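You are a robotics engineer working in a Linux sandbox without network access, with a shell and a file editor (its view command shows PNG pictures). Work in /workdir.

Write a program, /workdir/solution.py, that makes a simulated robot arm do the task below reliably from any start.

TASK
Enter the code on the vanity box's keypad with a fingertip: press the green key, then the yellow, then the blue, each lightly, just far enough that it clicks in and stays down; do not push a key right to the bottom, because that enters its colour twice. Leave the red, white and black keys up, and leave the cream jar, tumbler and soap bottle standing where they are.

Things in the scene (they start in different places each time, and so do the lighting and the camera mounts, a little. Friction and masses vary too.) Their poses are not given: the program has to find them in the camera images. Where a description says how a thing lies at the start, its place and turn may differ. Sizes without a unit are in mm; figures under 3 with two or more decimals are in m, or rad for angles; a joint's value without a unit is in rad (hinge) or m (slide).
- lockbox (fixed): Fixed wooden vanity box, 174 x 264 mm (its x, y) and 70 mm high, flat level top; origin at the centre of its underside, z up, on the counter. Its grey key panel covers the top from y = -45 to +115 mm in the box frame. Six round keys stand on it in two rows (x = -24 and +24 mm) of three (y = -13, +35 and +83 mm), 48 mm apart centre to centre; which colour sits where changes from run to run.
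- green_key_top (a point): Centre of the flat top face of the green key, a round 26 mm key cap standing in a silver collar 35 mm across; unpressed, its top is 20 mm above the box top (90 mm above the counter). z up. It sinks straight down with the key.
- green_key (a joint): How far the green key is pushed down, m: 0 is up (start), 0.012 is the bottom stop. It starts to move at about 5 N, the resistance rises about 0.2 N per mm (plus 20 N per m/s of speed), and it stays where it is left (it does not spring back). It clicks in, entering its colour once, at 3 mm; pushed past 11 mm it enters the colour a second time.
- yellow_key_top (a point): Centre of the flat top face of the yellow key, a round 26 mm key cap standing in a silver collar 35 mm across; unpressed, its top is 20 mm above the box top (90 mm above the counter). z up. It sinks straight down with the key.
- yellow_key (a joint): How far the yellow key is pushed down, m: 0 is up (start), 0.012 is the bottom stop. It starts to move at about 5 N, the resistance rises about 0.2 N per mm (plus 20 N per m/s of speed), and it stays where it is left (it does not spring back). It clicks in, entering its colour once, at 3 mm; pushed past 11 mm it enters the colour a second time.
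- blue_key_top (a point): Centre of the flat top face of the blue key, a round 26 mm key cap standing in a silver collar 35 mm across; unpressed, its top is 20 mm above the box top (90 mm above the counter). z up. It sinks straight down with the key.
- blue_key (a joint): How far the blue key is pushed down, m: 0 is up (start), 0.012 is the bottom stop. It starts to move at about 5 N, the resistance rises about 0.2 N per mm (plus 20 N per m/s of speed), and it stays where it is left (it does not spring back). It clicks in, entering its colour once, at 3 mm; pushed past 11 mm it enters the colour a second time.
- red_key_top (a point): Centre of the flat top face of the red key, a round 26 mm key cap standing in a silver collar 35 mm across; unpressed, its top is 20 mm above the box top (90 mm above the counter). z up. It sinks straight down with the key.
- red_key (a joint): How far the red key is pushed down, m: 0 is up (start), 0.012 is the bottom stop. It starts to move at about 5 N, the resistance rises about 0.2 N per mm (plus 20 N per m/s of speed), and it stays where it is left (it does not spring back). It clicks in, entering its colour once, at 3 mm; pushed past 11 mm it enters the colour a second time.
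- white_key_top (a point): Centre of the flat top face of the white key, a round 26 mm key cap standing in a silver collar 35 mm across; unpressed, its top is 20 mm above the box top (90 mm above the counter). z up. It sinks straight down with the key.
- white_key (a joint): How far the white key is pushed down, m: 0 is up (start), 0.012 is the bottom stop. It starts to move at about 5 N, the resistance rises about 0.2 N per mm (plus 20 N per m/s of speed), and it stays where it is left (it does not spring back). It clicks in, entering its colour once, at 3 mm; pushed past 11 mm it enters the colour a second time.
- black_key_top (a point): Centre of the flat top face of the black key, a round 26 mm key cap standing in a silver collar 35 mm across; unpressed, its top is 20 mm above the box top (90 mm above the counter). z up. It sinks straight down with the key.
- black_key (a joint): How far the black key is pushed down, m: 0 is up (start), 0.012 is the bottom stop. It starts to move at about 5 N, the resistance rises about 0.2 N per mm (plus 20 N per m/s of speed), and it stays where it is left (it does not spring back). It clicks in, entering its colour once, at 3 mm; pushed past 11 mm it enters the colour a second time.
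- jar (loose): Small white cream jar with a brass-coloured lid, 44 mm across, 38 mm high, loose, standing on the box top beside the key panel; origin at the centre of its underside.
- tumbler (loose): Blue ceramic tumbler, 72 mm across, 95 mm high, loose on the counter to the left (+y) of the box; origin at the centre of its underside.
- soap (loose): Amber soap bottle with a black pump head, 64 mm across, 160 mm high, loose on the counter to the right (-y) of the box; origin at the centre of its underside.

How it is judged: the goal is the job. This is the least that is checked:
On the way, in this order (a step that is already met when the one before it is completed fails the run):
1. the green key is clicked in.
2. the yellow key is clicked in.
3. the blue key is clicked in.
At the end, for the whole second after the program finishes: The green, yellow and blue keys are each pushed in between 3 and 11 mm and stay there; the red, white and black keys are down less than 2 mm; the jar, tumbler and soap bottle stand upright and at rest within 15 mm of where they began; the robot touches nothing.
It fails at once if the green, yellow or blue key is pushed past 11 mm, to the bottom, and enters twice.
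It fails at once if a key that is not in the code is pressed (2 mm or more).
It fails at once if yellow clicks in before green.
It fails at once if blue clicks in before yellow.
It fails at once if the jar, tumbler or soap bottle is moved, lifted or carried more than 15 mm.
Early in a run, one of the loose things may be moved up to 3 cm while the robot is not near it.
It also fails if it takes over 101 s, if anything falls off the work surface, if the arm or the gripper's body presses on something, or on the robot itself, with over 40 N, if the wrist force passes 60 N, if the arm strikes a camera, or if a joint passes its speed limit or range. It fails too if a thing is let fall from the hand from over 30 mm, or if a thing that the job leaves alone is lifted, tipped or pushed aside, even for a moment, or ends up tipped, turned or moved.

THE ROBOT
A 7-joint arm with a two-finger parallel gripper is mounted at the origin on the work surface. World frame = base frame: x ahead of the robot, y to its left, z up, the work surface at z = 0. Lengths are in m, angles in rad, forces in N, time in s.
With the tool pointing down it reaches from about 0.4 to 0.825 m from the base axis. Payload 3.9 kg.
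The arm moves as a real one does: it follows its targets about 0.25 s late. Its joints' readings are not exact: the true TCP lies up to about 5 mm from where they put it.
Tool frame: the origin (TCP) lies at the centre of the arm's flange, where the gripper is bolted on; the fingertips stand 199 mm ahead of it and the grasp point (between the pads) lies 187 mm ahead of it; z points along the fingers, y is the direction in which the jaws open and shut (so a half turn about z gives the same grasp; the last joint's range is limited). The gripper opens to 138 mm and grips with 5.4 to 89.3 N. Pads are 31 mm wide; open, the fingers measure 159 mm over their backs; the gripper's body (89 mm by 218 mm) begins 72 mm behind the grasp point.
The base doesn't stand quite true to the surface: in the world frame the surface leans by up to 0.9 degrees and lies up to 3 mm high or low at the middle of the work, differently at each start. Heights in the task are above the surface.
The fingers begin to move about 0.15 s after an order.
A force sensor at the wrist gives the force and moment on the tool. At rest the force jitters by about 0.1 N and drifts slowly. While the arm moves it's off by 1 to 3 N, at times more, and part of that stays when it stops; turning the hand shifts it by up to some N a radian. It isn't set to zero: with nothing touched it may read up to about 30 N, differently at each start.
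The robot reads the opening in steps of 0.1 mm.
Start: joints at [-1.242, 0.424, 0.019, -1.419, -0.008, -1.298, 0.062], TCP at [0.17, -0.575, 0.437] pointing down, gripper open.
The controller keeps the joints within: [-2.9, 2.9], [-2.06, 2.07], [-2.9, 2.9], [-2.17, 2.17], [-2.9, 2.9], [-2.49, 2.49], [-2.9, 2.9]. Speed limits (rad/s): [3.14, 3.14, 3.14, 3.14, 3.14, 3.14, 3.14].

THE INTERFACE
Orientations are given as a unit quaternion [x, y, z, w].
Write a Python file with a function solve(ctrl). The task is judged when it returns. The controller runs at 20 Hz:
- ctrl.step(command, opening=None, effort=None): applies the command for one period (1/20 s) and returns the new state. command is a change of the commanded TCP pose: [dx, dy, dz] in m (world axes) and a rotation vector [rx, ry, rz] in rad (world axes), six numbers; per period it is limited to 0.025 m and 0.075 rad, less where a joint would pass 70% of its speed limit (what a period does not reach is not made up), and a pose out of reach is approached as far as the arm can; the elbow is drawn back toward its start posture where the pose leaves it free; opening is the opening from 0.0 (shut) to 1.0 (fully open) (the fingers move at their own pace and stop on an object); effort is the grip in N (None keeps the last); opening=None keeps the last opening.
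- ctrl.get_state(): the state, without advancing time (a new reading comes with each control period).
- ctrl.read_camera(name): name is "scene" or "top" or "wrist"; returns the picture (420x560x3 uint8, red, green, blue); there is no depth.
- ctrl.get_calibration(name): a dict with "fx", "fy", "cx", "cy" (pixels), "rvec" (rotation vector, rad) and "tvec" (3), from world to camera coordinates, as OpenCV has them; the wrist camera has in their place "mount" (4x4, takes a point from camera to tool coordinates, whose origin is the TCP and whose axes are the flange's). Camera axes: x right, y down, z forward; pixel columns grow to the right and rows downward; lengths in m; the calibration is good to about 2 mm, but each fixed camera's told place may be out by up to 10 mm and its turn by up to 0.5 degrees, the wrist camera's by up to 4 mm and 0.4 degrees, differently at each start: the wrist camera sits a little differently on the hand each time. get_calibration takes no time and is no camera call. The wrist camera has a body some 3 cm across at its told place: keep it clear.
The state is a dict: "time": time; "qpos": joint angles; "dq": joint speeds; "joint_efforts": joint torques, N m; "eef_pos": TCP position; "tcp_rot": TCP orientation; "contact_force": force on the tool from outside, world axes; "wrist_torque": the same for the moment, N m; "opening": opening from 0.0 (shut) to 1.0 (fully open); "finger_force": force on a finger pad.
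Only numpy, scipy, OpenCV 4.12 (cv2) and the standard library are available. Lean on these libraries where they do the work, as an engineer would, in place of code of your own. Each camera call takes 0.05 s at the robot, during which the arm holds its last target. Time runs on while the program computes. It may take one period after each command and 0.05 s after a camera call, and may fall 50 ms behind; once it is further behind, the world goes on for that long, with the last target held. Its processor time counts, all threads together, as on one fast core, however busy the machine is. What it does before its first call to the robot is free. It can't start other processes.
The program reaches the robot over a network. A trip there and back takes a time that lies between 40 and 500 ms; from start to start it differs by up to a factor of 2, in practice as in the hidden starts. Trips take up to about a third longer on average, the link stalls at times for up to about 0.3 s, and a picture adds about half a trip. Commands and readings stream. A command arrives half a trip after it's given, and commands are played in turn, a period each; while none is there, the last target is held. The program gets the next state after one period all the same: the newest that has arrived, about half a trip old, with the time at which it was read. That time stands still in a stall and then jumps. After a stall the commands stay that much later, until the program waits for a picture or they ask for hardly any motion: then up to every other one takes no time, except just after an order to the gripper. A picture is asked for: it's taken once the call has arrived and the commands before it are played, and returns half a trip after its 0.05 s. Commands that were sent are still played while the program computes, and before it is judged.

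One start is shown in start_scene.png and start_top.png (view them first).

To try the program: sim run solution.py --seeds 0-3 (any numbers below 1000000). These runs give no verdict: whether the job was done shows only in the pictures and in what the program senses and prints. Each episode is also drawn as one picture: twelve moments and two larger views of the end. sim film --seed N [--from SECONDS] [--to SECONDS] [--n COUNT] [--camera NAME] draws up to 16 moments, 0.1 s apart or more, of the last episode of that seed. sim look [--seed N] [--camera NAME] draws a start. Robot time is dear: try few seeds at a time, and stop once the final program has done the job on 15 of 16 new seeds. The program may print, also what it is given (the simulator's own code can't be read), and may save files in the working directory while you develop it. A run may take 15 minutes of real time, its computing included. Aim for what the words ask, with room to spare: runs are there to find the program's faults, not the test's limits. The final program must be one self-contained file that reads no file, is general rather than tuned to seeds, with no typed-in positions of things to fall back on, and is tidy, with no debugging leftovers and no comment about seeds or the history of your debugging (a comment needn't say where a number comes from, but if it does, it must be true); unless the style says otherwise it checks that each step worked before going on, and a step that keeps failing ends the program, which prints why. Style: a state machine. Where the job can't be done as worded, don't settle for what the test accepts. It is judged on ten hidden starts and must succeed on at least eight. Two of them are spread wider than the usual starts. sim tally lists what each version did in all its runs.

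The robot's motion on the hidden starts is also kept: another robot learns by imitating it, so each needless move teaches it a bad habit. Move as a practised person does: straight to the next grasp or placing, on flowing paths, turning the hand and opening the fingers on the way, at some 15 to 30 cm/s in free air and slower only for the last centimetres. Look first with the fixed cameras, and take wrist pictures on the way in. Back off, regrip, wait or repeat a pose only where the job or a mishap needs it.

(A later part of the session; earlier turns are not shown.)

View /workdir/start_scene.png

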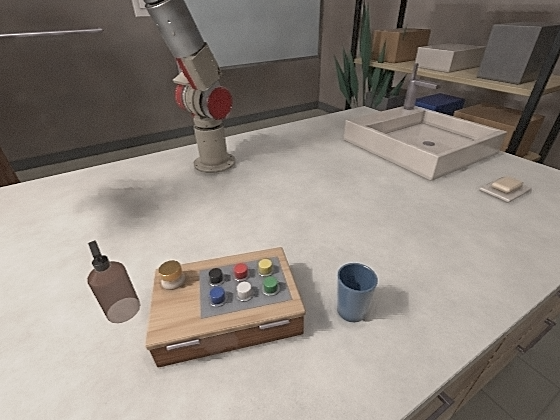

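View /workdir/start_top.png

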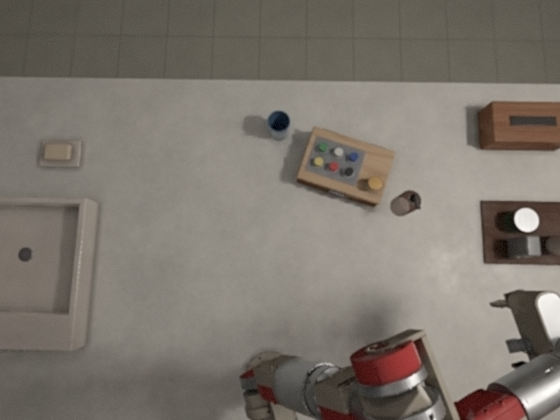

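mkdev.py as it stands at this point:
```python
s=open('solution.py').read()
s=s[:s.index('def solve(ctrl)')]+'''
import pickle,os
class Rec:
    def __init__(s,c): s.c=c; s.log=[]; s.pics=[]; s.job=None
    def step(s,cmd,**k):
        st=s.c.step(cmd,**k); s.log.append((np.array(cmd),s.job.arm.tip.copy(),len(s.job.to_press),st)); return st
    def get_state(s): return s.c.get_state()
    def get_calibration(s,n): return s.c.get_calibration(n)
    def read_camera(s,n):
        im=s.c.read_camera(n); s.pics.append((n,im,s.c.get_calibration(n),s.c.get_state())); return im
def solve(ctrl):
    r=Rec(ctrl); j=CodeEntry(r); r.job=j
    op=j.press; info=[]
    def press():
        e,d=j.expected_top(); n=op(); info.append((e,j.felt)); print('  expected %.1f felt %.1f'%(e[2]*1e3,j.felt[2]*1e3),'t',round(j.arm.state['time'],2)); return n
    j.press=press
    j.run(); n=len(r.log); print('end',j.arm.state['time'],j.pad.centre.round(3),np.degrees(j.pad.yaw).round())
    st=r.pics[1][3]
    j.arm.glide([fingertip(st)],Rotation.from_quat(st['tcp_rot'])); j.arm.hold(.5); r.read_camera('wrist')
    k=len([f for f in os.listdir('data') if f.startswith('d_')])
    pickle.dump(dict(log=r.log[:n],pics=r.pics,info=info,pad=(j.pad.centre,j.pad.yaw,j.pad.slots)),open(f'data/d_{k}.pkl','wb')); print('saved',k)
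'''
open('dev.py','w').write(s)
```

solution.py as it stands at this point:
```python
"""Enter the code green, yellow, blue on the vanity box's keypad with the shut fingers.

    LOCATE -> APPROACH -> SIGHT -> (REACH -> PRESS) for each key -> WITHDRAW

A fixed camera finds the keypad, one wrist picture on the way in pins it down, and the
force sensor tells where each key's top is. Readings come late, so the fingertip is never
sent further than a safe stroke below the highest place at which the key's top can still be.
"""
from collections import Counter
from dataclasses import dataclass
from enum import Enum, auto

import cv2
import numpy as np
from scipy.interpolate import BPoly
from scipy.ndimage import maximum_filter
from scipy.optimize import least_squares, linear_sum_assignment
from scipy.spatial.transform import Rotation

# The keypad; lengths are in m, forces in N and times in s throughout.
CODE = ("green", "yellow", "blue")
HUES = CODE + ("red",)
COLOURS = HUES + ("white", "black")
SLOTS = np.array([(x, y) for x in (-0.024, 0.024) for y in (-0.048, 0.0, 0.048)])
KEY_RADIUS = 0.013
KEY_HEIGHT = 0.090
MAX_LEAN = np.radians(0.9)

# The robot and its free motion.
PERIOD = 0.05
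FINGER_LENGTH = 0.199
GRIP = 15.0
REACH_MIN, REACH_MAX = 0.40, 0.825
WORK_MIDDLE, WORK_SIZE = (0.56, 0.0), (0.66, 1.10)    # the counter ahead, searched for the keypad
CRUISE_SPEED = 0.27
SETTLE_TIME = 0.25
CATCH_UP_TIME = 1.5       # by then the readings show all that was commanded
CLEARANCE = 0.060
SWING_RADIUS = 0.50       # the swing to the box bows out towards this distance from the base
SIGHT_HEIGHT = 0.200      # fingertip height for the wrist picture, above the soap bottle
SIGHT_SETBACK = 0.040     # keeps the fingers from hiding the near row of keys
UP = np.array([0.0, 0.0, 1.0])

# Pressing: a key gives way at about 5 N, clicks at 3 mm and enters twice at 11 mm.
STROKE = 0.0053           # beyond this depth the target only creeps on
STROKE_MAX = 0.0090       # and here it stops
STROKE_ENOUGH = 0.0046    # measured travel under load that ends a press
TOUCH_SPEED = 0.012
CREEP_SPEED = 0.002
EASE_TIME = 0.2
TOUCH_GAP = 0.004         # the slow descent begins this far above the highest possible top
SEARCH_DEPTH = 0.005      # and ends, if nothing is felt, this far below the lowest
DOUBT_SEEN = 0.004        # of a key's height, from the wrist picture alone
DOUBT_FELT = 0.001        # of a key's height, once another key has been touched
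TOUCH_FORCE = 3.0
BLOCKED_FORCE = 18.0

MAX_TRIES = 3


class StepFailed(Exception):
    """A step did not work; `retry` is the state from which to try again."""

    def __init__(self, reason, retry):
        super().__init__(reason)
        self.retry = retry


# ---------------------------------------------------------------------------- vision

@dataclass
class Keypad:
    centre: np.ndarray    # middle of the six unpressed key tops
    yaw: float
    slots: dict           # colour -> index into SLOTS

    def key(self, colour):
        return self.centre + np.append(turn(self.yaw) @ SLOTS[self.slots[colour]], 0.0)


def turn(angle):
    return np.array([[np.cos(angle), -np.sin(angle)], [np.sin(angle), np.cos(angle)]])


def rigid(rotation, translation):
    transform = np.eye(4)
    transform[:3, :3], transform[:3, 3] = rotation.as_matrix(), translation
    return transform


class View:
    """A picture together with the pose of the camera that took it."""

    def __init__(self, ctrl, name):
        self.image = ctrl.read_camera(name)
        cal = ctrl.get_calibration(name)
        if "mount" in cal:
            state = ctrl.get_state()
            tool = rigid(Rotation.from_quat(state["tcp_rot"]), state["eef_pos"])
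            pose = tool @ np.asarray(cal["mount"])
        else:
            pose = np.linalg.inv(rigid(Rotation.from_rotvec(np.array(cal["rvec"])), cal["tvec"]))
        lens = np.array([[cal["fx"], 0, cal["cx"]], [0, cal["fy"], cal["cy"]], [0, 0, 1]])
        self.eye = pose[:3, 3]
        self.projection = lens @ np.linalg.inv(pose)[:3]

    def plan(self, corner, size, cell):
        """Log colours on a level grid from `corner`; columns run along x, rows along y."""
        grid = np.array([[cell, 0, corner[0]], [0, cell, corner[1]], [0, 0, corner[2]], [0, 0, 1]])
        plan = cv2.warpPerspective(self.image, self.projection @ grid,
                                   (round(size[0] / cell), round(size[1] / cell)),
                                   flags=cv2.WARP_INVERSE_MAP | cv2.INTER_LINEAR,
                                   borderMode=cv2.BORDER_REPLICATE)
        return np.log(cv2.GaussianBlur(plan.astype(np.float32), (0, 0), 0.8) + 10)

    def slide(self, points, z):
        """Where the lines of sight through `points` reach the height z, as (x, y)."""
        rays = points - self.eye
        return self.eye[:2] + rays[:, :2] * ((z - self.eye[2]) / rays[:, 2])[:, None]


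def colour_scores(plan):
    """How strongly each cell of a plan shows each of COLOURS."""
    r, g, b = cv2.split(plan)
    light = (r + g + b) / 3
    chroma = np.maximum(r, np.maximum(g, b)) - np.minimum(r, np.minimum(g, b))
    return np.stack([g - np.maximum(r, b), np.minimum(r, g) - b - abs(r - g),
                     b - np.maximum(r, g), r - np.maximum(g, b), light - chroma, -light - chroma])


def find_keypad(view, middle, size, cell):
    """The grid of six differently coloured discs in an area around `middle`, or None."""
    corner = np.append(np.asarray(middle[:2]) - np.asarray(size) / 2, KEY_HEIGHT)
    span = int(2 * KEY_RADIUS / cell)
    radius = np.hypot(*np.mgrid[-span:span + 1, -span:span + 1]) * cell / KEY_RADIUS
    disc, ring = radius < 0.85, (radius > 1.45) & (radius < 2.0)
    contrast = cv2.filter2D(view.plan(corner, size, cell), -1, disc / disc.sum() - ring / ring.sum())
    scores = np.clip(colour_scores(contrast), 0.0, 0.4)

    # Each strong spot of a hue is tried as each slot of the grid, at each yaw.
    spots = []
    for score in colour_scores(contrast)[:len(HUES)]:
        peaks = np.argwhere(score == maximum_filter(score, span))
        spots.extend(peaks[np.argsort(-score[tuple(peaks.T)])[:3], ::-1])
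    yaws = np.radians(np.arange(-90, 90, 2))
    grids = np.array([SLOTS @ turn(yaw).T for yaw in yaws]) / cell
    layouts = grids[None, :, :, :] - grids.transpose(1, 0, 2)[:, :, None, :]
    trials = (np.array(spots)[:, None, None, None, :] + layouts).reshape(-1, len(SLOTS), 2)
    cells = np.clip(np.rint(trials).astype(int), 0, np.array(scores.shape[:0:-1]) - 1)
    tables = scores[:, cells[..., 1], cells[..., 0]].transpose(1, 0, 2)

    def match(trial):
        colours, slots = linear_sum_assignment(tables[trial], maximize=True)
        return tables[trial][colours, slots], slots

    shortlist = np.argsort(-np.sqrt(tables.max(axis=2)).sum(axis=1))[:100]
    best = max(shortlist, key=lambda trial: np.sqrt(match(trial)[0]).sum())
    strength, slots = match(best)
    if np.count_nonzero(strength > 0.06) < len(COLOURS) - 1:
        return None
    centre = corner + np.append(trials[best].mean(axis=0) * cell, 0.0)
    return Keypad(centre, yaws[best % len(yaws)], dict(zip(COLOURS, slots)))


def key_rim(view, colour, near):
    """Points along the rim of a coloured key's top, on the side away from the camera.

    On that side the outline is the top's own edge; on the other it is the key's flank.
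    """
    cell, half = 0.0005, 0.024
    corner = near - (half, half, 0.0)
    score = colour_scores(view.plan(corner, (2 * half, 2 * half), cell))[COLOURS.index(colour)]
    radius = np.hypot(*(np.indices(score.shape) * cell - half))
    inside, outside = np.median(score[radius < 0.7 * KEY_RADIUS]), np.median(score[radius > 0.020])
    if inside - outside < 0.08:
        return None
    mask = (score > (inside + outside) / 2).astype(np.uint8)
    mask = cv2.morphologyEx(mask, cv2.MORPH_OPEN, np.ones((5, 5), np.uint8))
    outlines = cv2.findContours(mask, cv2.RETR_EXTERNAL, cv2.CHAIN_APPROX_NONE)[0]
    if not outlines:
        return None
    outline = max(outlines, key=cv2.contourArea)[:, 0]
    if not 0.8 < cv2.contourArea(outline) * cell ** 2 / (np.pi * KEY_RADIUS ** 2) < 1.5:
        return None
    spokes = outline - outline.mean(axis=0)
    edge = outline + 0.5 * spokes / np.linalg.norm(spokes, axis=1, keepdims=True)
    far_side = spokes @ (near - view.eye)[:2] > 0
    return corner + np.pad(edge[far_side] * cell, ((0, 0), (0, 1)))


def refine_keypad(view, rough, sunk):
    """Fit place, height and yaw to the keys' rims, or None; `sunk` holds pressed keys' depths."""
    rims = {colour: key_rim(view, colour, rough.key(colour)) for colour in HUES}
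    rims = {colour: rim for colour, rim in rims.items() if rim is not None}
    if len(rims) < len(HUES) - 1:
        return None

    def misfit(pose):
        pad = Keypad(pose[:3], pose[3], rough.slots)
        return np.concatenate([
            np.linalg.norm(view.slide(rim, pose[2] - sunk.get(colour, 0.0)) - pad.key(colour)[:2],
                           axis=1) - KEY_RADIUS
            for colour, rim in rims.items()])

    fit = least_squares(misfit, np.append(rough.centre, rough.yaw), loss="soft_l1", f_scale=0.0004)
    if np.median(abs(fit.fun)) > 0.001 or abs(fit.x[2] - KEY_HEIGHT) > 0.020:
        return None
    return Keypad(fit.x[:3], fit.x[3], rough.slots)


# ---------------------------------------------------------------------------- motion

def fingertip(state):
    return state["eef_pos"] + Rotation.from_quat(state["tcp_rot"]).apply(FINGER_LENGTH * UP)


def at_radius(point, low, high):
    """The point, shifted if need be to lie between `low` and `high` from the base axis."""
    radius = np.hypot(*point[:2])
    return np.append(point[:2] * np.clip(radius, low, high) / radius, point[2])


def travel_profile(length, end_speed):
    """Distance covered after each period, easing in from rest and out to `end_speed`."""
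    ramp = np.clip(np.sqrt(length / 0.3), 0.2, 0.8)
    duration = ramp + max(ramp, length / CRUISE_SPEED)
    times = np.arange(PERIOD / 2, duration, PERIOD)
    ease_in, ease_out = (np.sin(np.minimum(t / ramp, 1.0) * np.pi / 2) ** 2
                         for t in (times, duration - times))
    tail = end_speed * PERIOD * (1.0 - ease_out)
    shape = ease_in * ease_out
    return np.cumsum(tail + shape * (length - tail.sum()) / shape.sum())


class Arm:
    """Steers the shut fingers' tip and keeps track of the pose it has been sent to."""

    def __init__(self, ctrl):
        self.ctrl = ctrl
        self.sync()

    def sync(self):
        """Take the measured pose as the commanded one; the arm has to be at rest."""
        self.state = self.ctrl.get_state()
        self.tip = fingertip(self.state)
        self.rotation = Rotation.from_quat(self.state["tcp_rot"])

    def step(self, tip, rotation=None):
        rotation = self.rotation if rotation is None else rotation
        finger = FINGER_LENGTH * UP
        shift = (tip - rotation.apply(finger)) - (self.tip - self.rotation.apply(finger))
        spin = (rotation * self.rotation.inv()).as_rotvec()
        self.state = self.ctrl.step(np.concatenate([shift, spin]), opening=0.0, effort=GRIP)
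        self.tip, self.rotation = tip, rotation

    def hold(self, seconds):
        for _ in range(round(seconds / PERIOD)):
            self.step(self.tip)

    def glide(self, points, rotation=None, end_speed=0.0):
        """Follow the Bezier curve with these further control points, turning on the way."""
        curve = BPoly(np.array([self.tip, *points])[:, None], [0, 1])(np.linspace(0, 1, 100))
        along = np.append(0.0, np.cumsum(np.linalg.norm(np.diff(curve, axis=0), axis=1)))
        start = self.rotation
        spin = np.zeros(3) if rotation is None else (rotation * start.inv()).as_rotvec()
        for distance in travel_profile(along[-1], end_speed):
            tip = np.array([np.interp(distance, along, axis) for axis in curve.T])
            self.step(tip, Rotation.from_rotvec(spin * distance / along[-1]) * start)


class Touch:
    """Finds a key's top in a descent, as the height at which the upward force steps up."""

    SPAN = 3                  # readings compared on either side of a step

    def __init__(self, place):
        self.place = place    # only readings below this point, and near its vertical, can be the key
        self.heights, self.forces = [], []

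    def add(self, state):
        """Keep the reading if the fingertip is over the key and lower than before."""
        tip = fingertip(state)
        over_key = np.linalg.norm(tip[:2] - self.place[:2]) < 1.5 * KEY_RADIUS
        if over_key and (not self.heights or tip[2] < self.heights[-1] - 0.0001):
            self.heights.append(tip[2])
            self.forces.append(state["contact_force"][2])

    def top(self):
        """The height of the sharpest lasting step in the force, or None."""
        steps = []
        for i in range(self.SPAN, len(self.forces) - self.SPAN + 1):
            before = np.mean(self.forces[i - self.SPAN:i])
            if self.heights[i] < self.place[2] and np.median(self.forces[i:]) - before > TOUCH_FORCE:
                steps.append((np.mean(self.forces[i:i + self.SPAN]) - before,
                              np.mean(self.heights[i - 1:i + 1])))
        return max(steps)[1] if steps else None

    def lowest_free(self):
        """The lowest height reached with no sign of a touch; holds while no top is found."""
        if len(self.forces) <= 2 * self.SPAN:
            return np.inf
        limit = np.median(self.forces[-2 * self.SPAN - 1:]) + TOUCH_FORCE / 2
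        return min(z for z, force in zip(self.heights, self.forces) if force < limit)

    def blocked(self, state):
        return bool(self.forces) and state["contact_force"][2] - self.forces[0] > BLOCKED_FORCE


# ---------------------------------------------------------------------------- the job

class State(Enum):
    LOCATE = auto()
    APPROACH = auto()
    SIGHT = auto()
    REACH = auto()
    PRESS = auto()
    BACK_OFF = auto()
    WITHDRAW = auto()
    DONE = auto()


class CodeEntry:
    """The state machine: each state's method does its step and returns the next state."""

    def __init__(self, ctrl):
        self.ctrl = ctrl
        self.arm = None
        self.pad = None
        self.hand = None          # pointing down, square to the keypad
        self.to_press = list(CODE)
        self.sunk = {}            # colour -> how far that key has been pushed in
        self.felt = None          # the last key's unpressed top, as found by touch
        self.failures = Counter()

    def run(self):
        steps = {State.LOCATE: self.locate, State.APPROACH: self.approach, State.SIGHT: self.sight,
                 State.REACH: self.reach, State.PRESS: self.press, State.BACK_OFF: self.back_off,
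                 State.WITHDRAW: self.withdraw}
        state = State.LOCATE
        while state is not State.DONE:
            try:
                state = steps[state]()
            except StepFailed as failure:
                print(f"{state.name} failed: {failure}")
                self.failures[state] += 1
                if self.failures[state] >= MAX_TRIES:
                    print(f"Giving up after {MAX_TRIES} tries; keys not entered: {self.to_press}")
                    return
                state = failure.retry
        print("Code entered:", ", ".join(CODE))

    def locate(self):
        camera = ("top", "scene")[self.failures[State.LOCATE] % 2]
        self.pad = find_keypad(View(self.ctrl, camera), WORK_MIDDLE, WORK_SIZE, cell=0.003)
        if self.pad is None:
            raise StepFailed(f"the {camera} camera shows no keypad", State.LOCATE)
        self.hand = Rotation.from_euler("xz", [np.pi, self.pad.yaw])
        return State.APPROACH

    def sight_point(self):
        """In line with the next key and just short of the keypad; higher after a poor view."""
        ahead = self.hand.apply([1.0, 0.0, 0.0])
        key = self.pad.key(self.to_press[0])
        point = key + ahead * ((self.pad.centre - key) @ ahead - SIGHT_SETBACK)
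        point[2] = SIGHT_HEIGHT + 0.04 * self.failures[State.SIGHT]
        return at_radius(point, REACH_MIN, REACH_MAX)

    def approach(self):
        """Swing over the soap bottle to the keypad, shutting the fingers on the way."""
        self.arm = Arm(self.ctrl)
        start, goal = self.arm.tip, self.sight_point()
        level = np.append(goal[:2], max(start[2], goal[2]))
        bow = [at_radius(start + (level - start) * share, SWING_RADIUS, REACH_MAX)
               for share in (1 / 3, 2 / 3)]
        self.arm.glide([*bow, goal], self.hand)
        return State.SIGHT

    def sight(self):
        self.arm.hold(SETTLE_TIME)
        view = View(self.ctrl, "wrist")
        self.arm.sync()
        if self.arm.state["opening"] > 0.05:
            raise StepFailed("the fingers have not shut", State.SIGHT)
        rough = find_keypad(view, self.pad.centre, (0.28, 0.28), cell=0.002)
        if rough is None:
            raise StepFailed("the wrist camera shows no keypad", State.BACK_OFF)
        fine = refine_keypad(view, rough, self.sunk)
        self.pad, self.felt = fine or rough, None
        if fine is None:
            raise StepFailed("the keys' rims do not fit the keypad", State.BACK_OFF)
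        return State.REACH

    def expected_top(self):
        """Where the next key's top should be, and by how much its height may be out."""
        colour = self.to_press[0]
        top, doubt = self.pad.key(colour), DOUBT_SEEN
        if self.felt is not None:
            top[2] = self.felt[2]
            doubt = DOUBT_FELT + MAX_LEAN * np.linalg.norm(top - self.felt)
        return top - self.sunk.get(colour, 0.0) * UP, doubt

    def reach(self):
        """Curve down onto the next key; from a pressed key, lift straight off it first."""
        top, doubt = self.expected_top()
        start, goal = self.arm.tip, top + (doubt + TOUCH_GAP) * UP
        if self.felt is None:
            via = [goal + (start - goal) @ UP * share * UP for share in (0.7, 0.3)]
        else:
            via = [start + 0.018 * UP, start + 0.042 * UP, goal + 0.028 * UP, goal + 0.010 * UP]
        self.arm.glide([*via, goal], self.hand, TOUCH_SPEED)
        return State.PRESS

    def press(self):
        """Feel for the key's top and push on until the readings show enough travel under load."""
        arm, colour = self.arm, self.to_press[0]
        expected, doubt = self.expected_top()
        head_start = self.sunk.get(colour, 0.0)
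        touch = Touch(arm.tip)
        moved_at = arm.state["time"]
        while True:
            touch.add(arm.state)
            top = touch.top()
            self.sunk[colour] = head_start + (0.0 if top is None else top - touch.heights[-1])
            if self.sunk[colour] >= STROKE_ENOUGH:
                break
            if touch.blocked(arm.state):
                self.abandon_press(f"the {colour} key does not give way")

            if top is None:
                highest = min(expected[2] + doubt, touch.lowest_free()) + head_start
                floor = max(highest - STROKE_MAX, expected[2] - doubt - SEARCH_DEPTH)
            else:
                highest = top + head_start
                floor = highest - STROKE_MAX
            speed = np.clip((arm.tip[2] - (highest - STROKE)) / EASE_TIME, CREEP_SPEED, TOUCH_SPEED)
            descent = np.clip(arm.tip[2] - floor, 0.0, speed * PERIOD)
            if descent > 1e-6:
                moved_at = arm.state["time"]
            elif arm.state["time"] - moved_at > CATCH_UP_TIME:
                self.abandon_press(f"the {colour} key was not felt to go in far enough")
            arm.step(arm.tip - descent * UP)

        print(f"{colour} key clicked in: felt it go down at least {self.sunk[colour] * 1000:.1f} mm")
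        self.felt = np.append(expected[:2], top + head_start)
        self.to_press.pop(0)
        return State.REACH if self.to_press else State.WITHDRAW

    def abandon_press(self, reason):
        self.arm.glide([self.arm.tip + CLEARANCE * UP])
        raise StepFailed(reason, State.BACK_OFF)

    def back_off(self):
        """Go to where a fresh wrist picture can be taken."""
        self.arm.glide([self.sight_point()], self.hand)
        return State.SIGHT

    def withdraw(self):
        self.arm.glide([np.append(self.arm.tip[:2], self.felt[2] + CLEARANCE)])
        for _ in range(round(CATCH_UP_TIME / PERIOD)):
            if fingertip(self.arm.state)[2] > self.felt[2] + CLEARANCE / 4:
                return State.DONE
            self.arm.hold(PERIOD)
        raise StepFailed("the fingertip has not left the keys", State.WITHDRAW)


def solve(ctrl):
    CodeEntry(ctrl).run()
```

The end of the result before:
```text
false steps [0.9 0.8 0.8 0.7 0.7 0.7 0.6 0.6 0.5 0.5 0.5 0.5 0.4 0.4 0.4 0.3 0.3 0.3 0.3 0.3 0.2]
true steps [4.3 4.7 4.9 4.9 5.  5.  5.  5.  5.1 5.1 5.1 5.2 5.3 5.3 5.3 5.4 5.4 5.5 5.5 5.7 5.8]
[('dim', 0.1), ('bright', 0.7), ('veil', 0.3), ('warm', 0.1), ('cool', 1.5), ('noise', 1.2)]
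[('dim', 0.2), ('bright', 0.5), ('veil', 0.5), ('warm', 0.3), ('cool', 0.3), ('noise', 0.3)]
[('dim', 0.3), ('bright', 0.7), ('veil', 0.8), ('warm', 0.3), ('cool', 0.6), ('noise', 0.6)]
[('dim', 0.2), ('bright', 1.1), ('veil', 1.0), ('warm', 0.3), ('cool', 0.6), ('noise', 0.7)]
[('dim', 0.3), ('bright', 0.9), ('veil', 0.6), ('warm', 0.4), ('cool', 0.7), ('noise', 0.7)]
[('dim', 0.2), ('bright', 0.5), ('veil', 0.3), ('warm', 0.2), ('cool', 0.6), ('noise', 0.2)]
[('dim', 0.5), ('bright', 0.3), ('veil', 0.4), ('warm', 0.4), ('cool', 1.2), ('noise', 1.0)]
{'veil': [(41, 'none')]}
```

```bash
cd /workdir; python3 - <<'E'
s=open('solution.py').read()
s=s.replace("TOUCH_FORCE = 3.0","TOUCH_FORCE = 2.5")
s=s.replace("""    scores = np.clip(colour_scores(contrast), 0.0, 0.4)
""","""    raw_scores = colour_scores(contrast)
    scores = np.clip(raw_scores, 0.0, 0.4)
""").replace("for score in colour_scores(contrast)[:len(HUES)]","for score in raw_scores[:len(HUES)]")
s=s.replace("""            via = [goal + (start - goal) @ UP * share * UP for share in (0.7, 0.3)]
""","""            drop = start[2] - goal[2]
            via = [goal + 0.7 * drop * UP, goal + 0.3 * drop * UP]
""")
s=s.replace("""        head_start = self.sunk.get(colour, 0.0)
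""","""        head_start = self.sunk.get(colour, 0.0)    # from an earlier try that was broken off
""")
s=s.replace("""            if top is None:
                highest = min(""","""            # Strokes count from `highest`, the highest that the unpressed top can have been.
            if top is None:
                highest = min(""")
s=s.replace("self.place = place    # only readings below this point, and near its vertical, can be the key","self.place = place    # a point straight above the key's top")
s=s.replace("""Readings come late, so the fingertip is never
sent further than a safe stroke below the highest place at which the key's top can still be.""","""Readings come late, so the fingertip is never
sent further than a safe stroke below the highest place at which the key's top can still be.
A failed step is tried again, if need be after backing off for a fresh wrist picture.""")
open('solution.py','w').write(s)
E
python3 mkdev.py; python3 - <<'E'
s=open('dev.py').read()
s=s.replace("im=s.c.read_camera(n); s.pics.append","im=s.c.read_camera(n); s.n=getattr(s,'n',0)+1\n        if s.n==1: return im*0+90\n        s.pics.append")
s=s.replace("    op=j.press;","""    shots=[]
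    ob=Touch.blocked; orf=refine_keypad; calls=[]
    def blocked(t,st):
        top=t.top()
        if len(j.to_press)==2 and not shots and top is not None and top-t.heights[-1]>.001: shots.append(1); return True
        return ob(t,st)
    Touch.blocked=blocked
    def rf(*a):
        calls.append(1); return None if len(calls)==1 else orf(*a)
    globals()['refine_keypad']=rf
    op=j.press;""")
open('fault.py','w').write(s)
E
sim run fault.py --seeds 104; python3 ana.py 7; cat solution.py
```

```text
seed 104: ran (33.02 s, 0.05 s of it while the program computed)
  peaks (forces smoothed over 0.04 s; joint_speed as a share of its limit): {'wrist_N': 7.23, 'joint_speed': 0.16}
  printed:
    LOCATE failed: the top camera shows no keypad
    SIGHT failed: the keys' rims do not fit the keypad
    green key clicked in: felt it go down at least 4.6 mm
      expected 90.0 felt 90.2 t 11.97
    PRESS failed: the yellow key does not give way
    yellow key clicked in: felt it go down at least 4.7 mm
      expected 90.6 felt 88.4 t 23.73
    blue key clicked in: felt it go down at least 4.8 mm
      expected 88.4 felt 89.7 t 27.98
    Code entered: green, yellow, blue
    end 29.1833 [0.564 0.1   0.092] -15.0
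    saved 7
seed 104 drawn, picture: /workdir/pics/film_11_104.png
1 run
7 seen depth, off-axis {'ecc': (0.98, 0), 'green': (6.2, 36), 'yellow': (9.4, 71), 'blue': (5.9, 46)}
 reading depth, lateral [(6.2, 7.6), (5.9, 8.2), (6.0, 4.1)] q4 -1.81 q6 -1.29 q7 0.06 0.7 rmin 0.468
"""Enter the code green, yellow, blue on the vanity box's keypad with the shut fingers.

    LOCATE -> APPROACH -> SIGHT -> (REACH -> PRESS) for each key -> WITHDRAW

A fixed camera finds the keypad, one wrist picture on the way in pins it down, and the
force sensor tells where each key's top is. Readings come late, so the fingertip is never
sent further than a safe stroke below the highest place at which the key's top can still be.
A failed step is tried again, if need be after backing off for a fresh wrist picture.
"""
from collections import Counter
from dataclasses import dataclass
from enum import Enum, auto

import cv2
import numpy as np
from scipy.interpolate import BPoly
from scipy.ndimage import maximum_filter
from scipy.optimize import least_squares, linear_sum_assignment
from scipy.spatial.transform import Rotation

# The keypad; lengths are in m, forces in N and times in s throughout.
CODE = ("green", "yellow", "blue")
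HUES = CODE + ("red",)
COLOURS = HUES + ("white", "black")
SLOTS = np.array([(x, y) for x in (-0.024, 0.024) for y in (-0.048, 0.0, 0.048)])
KEY_RADIUS = 0.013
KEY_HEIGHT = 0.090
MAX_LEAN = np.radians(0.9)

# The robot and its free motion.
PERIOD = 0.05
FINGER_LENGTH = 0.199
GRIP = 15.0
REACH_MIN, REACH_MAX = 0.40, 0.825
WORK_MIDDLE, WORK_SIZE = (0.56, 0.0), (0.66, 1.10)    # the counter ahead, searched for the keypad
CRUISE_SPEED = 0.27
SETTLE_TIME = 0.25
CATCH_UP_TIME = 1.5       # by then the readings show all that was commanded
CLEARANCE = 0.060
SWING_RADIUS = 0.50       # the swing to the box bows out towards this distance from the base
SIGHT_HEIGHT = 0.200      # fingertip height for the wrist picture, above the soap bottle
SIGHT_SETBACK = 0.040     # keeps the fingers from hiding the near row of keys
UP = np.array([0.0, 0.0, 1.0])

# Pressing: a key gives way at about 5 N, clicks at 3 mm and enters twice at 11 mm.
STROKE = 0.0053           # beyond this depth the target only creeps on
STROKE_MAX = 0.0090       # and here it stops
STROKE_ENOUGH = 0.0046    # measured travel under load that ends a press
TOUCH_SPEED = 0.012
CREEP_SPEED = 0.002
EASE_TIME = 0.2
TOUCH_GAP = 0.004         # the slow descent begins this far above the highest possible top
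SEARCH_DEPTH = 0.005      # and ends, if nothing is felt, this far below the lowest
DOUBT_SEEN = 0.004        # of a key's height, from the wrist picture alone
DOUBT_FELT = 0.001        # of a key's height, once another key has been touched
TOUCH_FORCE = 2.5
BLOCKED_FORCE = 18.0

MAX_TRIES = 3


class StepFailed(Exception):
    """A step did not work; `retry` is the state from which to try again."""

    def __init__(self, reason, retry):
        super().__init__(reason)
        self.retry = retry


# ---------------------------------------------------------------------------- vision

@dataclass
class Keypad:
    centre: np.ndarray    # middle of the six unpressed key tops
    yaw: float
    slots: dict           # colour -> index into SLOTS

    def key(self, colour):
        return self.centre + np.append(turn(self.yaw) @ SLOTS[self.slots[colour]], 0.0)


def turn(angle):
    return np.array([[np.cos(angle), -np.sin(angle)], [np.sin(angle), np.cos(angle)]])


def rigid(rotation, translation):
    transform = np.eye(4)
    transform[:3, :3], transform[:3, 3] = rotation.as_matrix(), translation
    return transform


class View:
    """A picture together with the pose of the camera that took it."""

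    def __init__(self, ctrl, name):
        self.image = ctrl.read_camera(name)
        cal = ctrl.get_calibration(name)
        if "mount" in cal:
            state = ctrl.get_state()
            tool = rigid(Rotation.from_quat(state["tcp_rot"]), state["eef_pos"])
            pose = tool @ np.asarray(cal["mount"])
        else:
            pose = np.linalg.inv(rigid(Rotation.from_rotvec(np.array(cal["rvec"])), cal["tvec"]))
        lens = np.array([[cal["fx"], 0, cal["cx"]], [0, cal["fy"], cal["cy"]], [0, 0, 1]])
        self.eye = pose[:3, 3]
        self.projection = lens @ np.linalg.inv(pose)[:3]

    def plan(self, corner, size, cell):
        """Log colours on a level grid from `corner`; columns run along x, rows along y."""
        grid = np.array([[cell, 0, corner[0]], [0, cell, corner[1]], [0, 0, corner[2]], [0, 0, 1]])
        plan = cv2.warpPerspective(self.image, self.projection @ grid,
                                   (round(size[0] / cell), round(size[1] / cell)),
                                   flags=cv2.WARP_INVERSE_MAP | cv2.INTER_LINEAR,
                                   borderMode=cv2.BORDER_REPLICATE)
        return np.log(cv2.GaussianBlur(plan.astype(np.float32), (0, 0), 0.8) + 10)

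    def slide(self, points, z):
        """Where the lines of sight through `points` reach the height z, as (x, y)."""
        rays = points - self.eye
        return self.eye[:2] + rays[:, :2] * ((z - self.eye[2]) / rays[:, 2])[:, None]


def colour_scores(plan):
    """How strongly each cell of a plan shows each of COLOURS."""
    r, g, b = cv2.split(plan)
    light = (r + g + b) / 3
    chroma = np.maximum(r, np.maximum(g, b)) - np.minimum(r, np.minimum(g, b))
    return np.stack([g - np.maximum(r, b), np.minimum(r, g) - b - abs(r - g),
                     b - np.maximum(r, g), r - np.maximum(g, b), light - chroma, -light - chroma])


def find_keypad(view, middle, size, cell):
    """The grid of six differently coloured discs in an area around `middle`, or None."""
    corner = np.append(np.asarray(middle[:2]) - np.asarray(size) / 2, KEY_HEIGHT)
    span = int(2 * KEY_RADIUS / cell)
    radius = np.hypot(*np.mgrid[-span:span + 1, -span:span + 1]) * cell / KEY_RADIUS
    disc, ring = radius < 0.85, (radius > 1.45) & (radius < 2.0)
    contrast = cv2.filter2D(view.plan(corner, size, cell), -1, disc / disc.sum() - ring / ring.sum())
    raw_scores = colour_scores(contrast)
    scores = np.clip(raw_scores, 0.0, 0.4)

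    # Each strong spot of a hue is tried as each slot of the grid, at each yaw.
    spots = []
    for score in raw_scores[:len(HUES)]:
        peaks = np.argwhere(score == maximum_filter(score, span))
        spots.extend(peaks[np.argsort(-score[tuple(peaks.T)])[:3], ::-1])
    yaws = np.radians(np.arange(-90, 90, 2))
    grids = np.array([SLOTS @ turn(yaw).T for yaw in yaws]) / cell
    layouts = grids[None, :, :, :] - grids.transpose(1, 0, 2)[:, :, None, :]
    trials = (np.array(spots)[:, None, None, None, :] + layouts).reshape(-1, len(SLOTS), 2)
    cells = np.clip(np.rint(trials).astype(int), 0, np.array(scores.shape[:0:-1]) - 1)
    tables = scores[:, cells[..., 1], cells[..., 0]].transpose(1, 0, 2)

    def match(trial):
        colours, slots = linear_sum_assignment(tables[trial], maximize=True)
        return tables[trial][colours, slots], slots

    shortlist = np.argsort(-np.sqrt(tables.max(axis=2)).sum(axis=1))[:100]
    best = max(shortlist, key=lambda trial: np.sqrt(match(trial)[0]).sum())
    strength, slots = match(best)
    if np.count_nonzero(strength > 0.06) < len(COLOURS) - 1:
        return None
    centre = corner + np.append(trials[best].mean(axis=0) * cell, 0.0)
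    return Keypad(centre, yaws[best % len(yaws)], dict(zip(COLOURS, slots)))


def key_rim(view, colour, near):
    """Points along the rim of a coloured key's top, on the side away from the camera.

    On that side the outline is the top's own edge; on the other it is the key's flank.
    """
    cell, half = 0.0005, 0.024
    corner = near - (half, half, 0.0)
    score = colour_scores(view.plan(corner, (2 * half, 2 * half), cell))[COLOURS.index(colour)]
    radius = np.hypot(*(np.indices(score.shape) * cell - half))
    inside, outside = np.median(score[radius < 0.7 * KEY_RADIUS]), np.median(score[radius > 0.020])
    if inside - outside < 0.08:
        return None
    mask = (score > (inside + outside) / 2).astype(np.uint8)
    mask = cv2.morphologyEx(mask, cv2.MORPH_OPEN, np.ones((5, 5), np.uint8))
    outlines = cv2.findContours(mask, cv2.RETR_EXTERNAL, cv2.CHAIN_APPROX_NONE)[0]
    if not outlines:
        return None
    outline = max(outlines, key=cv2.contourArea)[:, 0]
    if not 0.8 < cv2.contourArea(outline) * cell ** 2 / (np.pi * KEY_RADIUS ** 2) < 1.5:
        return None
    spokes = outline - outline.mean(axis=0)
    edge = outline + 0.5 * spokes / np.linalg.norm(spokes, axis=1, keepdims=True)
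    far_side = spokes @ (near - view.eye)[:2] > 0
    return corner + np.pad(edge[far_side] * cell, ((0, 0), (0, 1)))


def refine_keypad(view, rough, sunk):
    """Fit place, height and yaw to the keys' rims, or None; `sunk` holds pressed keys' depths."""
    rims = {colour: key_rim(view, colour, rough.key(colour)) for colour in HUES}
    rims = {colour: rim for colour, rim in rims.items() if rim is not None}
    if len(rims) < len(HUES) - 1:
        return None

    def misfit(pose):
        pad = Keypad(pose[:3], pose[3], rough.slots)
        return np.concatenate([
            np.linalg.norm(view.slide(rim, pose[2] - sunk.get(colour, 0.0)) - pad.key(colour)[:2],
                           axis=1) - KEY_RADIUS
            for colour, rim in rims.items()])

    fit = least_squares(misfit, np.append(rough.centre, rough.yaw), loss="soft_l1", f_scale=0.0004)
    if np.median(abs(fit.fun)) > 0.001 or abs(fit.x[2] - KEY_HEIGHT) > 0.020:
        return None
    return Keypad(fit.x[:3], fit.x[3], rough.slots)


# ---------------------------------------------------------------------------- motion

def fingertip(state):
    return state["eef_pos"] + Rotation.from_quat(state["tcp_rot"]).apply(FINGER_LENGTH * UP)


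def at_radius(point, low, high):
    """The point, shifted if need be to lie between `low` and `high` from the base axis."""
    radius = np.hypot(*point[:2])
    return np.append(point[:2] * np.clip(radius, low, high) / radius, point[2])


def travel_profile(length, end_speed):
    """Distance covered after each period, easing in from rest and out to `end_speed`."""
    ramp = np.clip(np.sqrt(length / 0.3), 0.2, 0.8)
    duration = ramp + max(ramp, length / CRUISE_SPEED)
    times = np.arange(PERIOD / 2, duration, PERIOD)
    ease_in, ease_out = (np.sin(np.minimum(t / ramp, 1.0) * np.pi / 2) ** 2
                         for t in (times, duration - times))
    tail = end_speed * PERIOD * (1.0 - ease_out)
    shape = ease_in * ease_out
    return np.cumsum(tail + shape * (length - tail.sum()) / shape.sum())


class Arm:
    """Steers the shut fingers' tip and keeps track of the pose it has been sent to."""

    def __init__(self, ctrl):
        self.ctrl = ctrl
        self.sync()

    def sync(self):
        """Take the measured pose as the commanded one; the arm has to be at rest."""
        self.state = self.ctrl.get_state()
        self.tip = fingertip(self.state)
        self.rotation = Rotation.from_quat(self.state["tcp_rot"])

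    def step(self, tip, rotation=None):
        rotation = self.rotation if rotation is None else rotation
        finger = FINGER_LENGTH * UP
        shift = (tip - rotation.apply(finger)) - (self.tip - self.rotation.apply(finger))
        spin = (rotation * self.rotation.inv()).as_rotvec()
        self.state = self.ctrl.step(np.concatenate([shift, spin]), opening=0.0, effort=GRIP)
        self.tip, self.rotation = tip, rotation

    def hold(self, seconds):
        for _ in range(round(seconds / PERIOD)):
            self.step(self.tip)

    def glide(self, points, rotation=None, end_speed=0.0):
        """Follow the Bezier curve with these further control points, turning on the way."""
        curve = BPoly(np.array([self.tip, *points])[:, None], [0, 1])(np.linspace(0, 1, 100))
        along = np.append(0.0, np.cumsum(np.linalg.norm(np.diff(curve, axis=0), axis=1)))
        start = self.rotation
        spin = np.zeros(3) if rotation is None else (rotation * start.inv()).as_rotvec()
        for distance in travel_profile(along[-1], end_speed):
            tip = np.array([np.interp(distance, along, axis) for axis in curve.T])
            self.step(tip, Rotation.from_rotvec(spin * distance / along[-1]) * start)


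class Touch:
    """Finds a key's top in a descent, as the height at which the upward force steps up."""

    SPAN = 3                  # readings compared on either side of a step

    def __init__(self, place):
        self.place = place    # a point straight above the key's top
        self.heights, self.forces = [], []

    def add(self, state):
        """Keep the reading if the fingertip is over the key and lower than before."""
        tip = fingertip(state)
        over_key = np.linalg.norm(tip[:2] - self.place[:2]) < 1.5 * KEY_RADIUS
        if over_key and (not self.heights or tip[2] < self.heights[-1] - 0.0001):
            self.heights.append(tip[2])
            self.forces.append(state["contact_force"][2])

    def top(self):
        """The height of the sharpest lasting step in the force, or None."""
        steps = []
        for i in range(self.SPAN, len(self.forces) - self.SPAN + 1):
            before = np.mean(self.forces[i - self.SPAN:i])
            if self.heights[i] < self.place[2] and np.median(self.forces[i:]) - before > TOUCH_FORCE:
                steps.append((np.mean(self.forces[i:i + self.SPAN]) - before,
                              np.mean(self.heights[i - 1:i + 1])))
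        return max(steps)[1] if steps else None

    def lowest_free(self):
        """The lowest height reached with no sign of a touch; holds while no top is found."""
        if len(self.forces) <= 2 * self.SPAN:
            return np.inf
        limit = np.median(self.forces[-2 * self.SPAN - 1:]) + TOUCH_FORCE / 2
        return min(z for z, force in zip(self.heights, self.forces) if force < limit)

    def blocked(self, state):
        return bool(self.forces) and state["contact_force"][2] - self.forces[0] > BLOCKED_FORCE


# ---------------------------------------------------------------------------- the job

class State(Enum):
    LOCATE = auto()
    APPROACH = auto()
    SIGHT = auto()
    REACH = auto()
    PRESS = auto()
    BACK_OFF = auto()
    WITHDRAW = auto()
    DONE = auto()


class CodeEntry:
    """The state machine: each state's method does its step and returns the next state."""

    def __init__(self, ctrl):
        self.ctrl = ctrl
        self.arm = None
        self.pad = None
        self.hand = None          # pointing down, square to the keypad
        self.to_press = list(CODE)
        self.sunk = {}            # colour -> how far that key has been pushed in
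        self.felt = None          # the last key's unpressed top, as found by touch
        self.failures = Counter()

    def run(self):
        steps = {State.LOCATE: self.locate, State.APPROACH: self.approach, State.SIGHT: self.sight,
                 State.REACH: self.reach, State.PRESS: self.press, State.BACK_OFF: self.back_off,
                 State.WITHDRAW: self.withdraw}
        state = State.LOCATE
        while state is not State.DONE:
            try:
                state = steps[state]()
            except StepFailed as failure:
                print(f"{state.name} failed: {failure}")
                self.failures[state] += 1
                if self.failures[state] >= MAX_TRIES:
                    print(f"Giving up after {MAX_TRIES} tries; keys not entered: {self.to_press}")
                    return
                state = failure.retry
        print("Code entered:", ", ".join(CODE))

    def locate(self):
        camera = ("top", "scene")[self.failures[State.LOCATE] % 2]
        self.pad = find_keypad(View(self.ctrl, camera), WORK_MIDDLE, WORK_SIZE, cell=0.003)
        if self.pad is None:
            raise StepFailed(f"the {camera} camera shows no keypad", State.LOCATE)
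        self.hand = Rotation.from_euler("xz", [np.pi, self.pad.yaw])
        return State.APPROACH

    def sight_point(self):
        """In line with the next key and just short of the keypad; higher after a poor view."""
        ahead = self.hand.apply([1.0, 0.0, 0.0])
        key = self.pad.key(self.to_press[0])
        point = key + ahead * ((self.pad.centre - key) @ ahead - SIGHT_SETBACK)
        point[2] = SIGHT_HEIGHT + 0.04 * self.failures[State.SIGHT]
        return at_radius(point, REACH_MIN, REACH_MAX)

    def approach(self):
        """Swing over the soap bottle to the keypad, shutting the fingers on the way."""
        self.arm = Arm(self.ctrl)
        start, goal = self.arm.tip, self.sight_point()
        level = np.append(goal[:2], max(start[2], goal[2]))
        bow = [at_radius(start + (level - start) * share, SWING_RADIUS, REACH_MAX)
               for share in (1 / 3, 2 / 3)]
        self.arm.glide([*bow, goal], self.hand)
        return State.SIGHT

    def sight(self):
        self.arm.hold(SETTLE_TIME)
        view = View(self.ctrl, "wrist")
        self.arm.sync()
        if self.arm.state["opening"] > 0.05:
            raise StepFailed("the fingers have not shut", State.SIGHT)
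        rough = find_keypad(view, self.pad.centre, (0.28, 0.28), cell=0.002)
        if rough is None:
            raise StepFailed("the wrist camera shows no keypad", State.BACK_OFF)
        fine = refine_keypad(view, rough, self.sunk)
        self.pad, self.felt = fine or rough, None
        if fine is None:
            raise StepFailed("the keys' rims do not fit the keypad", State.BACK_OFF)
        return State.REACH

    def expected_top(self):
        """Where the next key's top should be, and by how much its height may be out."""
        colour = self.to_press[0]
        top, doubt = self.pad.key(colour), DOUBT_SEEN
        if self.felt is not None:
            top[2] = self.felt[2]
            doubt = DOUBT_FELT + MAX_LEAN * np.linalg.norm(top - self.felt)
        return top - self.sunk.get(colour, 0.0) * UP, doubt

    def reach(self):
        """Curve down onto the next key; from a pressed key, lift straight off it first."""
        top, doubt = self.expected_top()
        start, goal = self.arm.tip, top + (doubt + TOUCH_GAP) * UP
        if self.felt is None:
            drop = start[2] - goal[2]
            via = [goal + 0.7 * drop * UP, goal + 0.3 * drop * UP]
        else:
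            via = [start + 0.018 * UP, start + 0.042 * UP, goal + 0.028 * UP, goal + 0.010 * UP]
        self.arm.glide([*via, goal], self.hand, TOUCH_SPEED)
        return State.PRESS

    def press(self):
        """Feel for the key's top and push on until the readings show enough travel under load."""
        arm, colour = self.arm, self.to_press[0]
        expected, doubt = self.expected_top()
        head_start = self.sunk.get(colour, 0.0)    # from an earlier try that was broken off
        touch = Touch(arm.tip)
        moved_at = arm.state["time"]
        while True:
            touch.add(arm.state)
            top = touch.top()
            self.sunk[colour] = head_start + (0.0 if top is None else top - touch.heights[-1])
            if self.sunk[colour] >= STROKE_ENOUGH:
                break
            if touch.blocked(arm.state):
                self.abandon_press(f"the {colour} key does not give way")

            # Strokes count from `highest`, the highest that the unpressed top can have been.
            if top is None:
                highest = min(expected[2] + doubt, touch.lowest_free()) + head_start
                floor = max(highest - STROKE_MAX, expected[2] - doubt - SEARCH_DEPTH)
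            else:
                highest = top + head_start
                floor = highest - STROKE_MAX
            speed = np.clip((arm.tip[2] - (highest - STROKE)) / EASE_TIME, CREEP_SPEED, TOUCH_SPEED)
            descent = np.clip(arm.tip[2] - floor, 0.0, speed * PERIOD)
            if descent > 1e-6:
                moved_at = arm.state["time"]
            elif arm.state["time"] - moved_at > CATCH_UP_TIME:
                self.abandon_press(f"the {colour} key was not felt to go in far enough")
            arm.step(arm.tip - descent * UP)

        print(f"{colour} key clicked in: felt it go down at least {self.sunk[colour] * 1000:.1f} mm")
        self.felt = np.append(expected[:2], top + head_start)
        self.to_press.pop(0)
        return State.REACH if self.to_press else State.WITHDRAW

    def abandon_press(self, reason):
        self.arm.glide([self.arm.tip + CLEARANCE * UP])
        raise StepFailed(reason, State.BACK_OFF)

    def back_off(self):
        """Go to where a fresh wrist picture can be taken."""
        self.arm.glide([self.sight_point()], self.hand)
        return State.SIGHT

    def withdraw(self):
        self.arm.glide([np.append(self.arm.tip[:2], self.felt[2] + CLEARANCE)])
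        for _ in range(round(CATCH_UP_TIME / PERIOD)):
            if fingertip(self.arm.state)[2] > self.felt[2] + CLEARANCE / 4:
                return State.DONE
            self.arm.hold(PERIOD)
        raise StepFailed("the fingertip has not left the keys", State.WITHDRAW)


def solve(ctrl):
    CodeEntry(ctrl).run()
```

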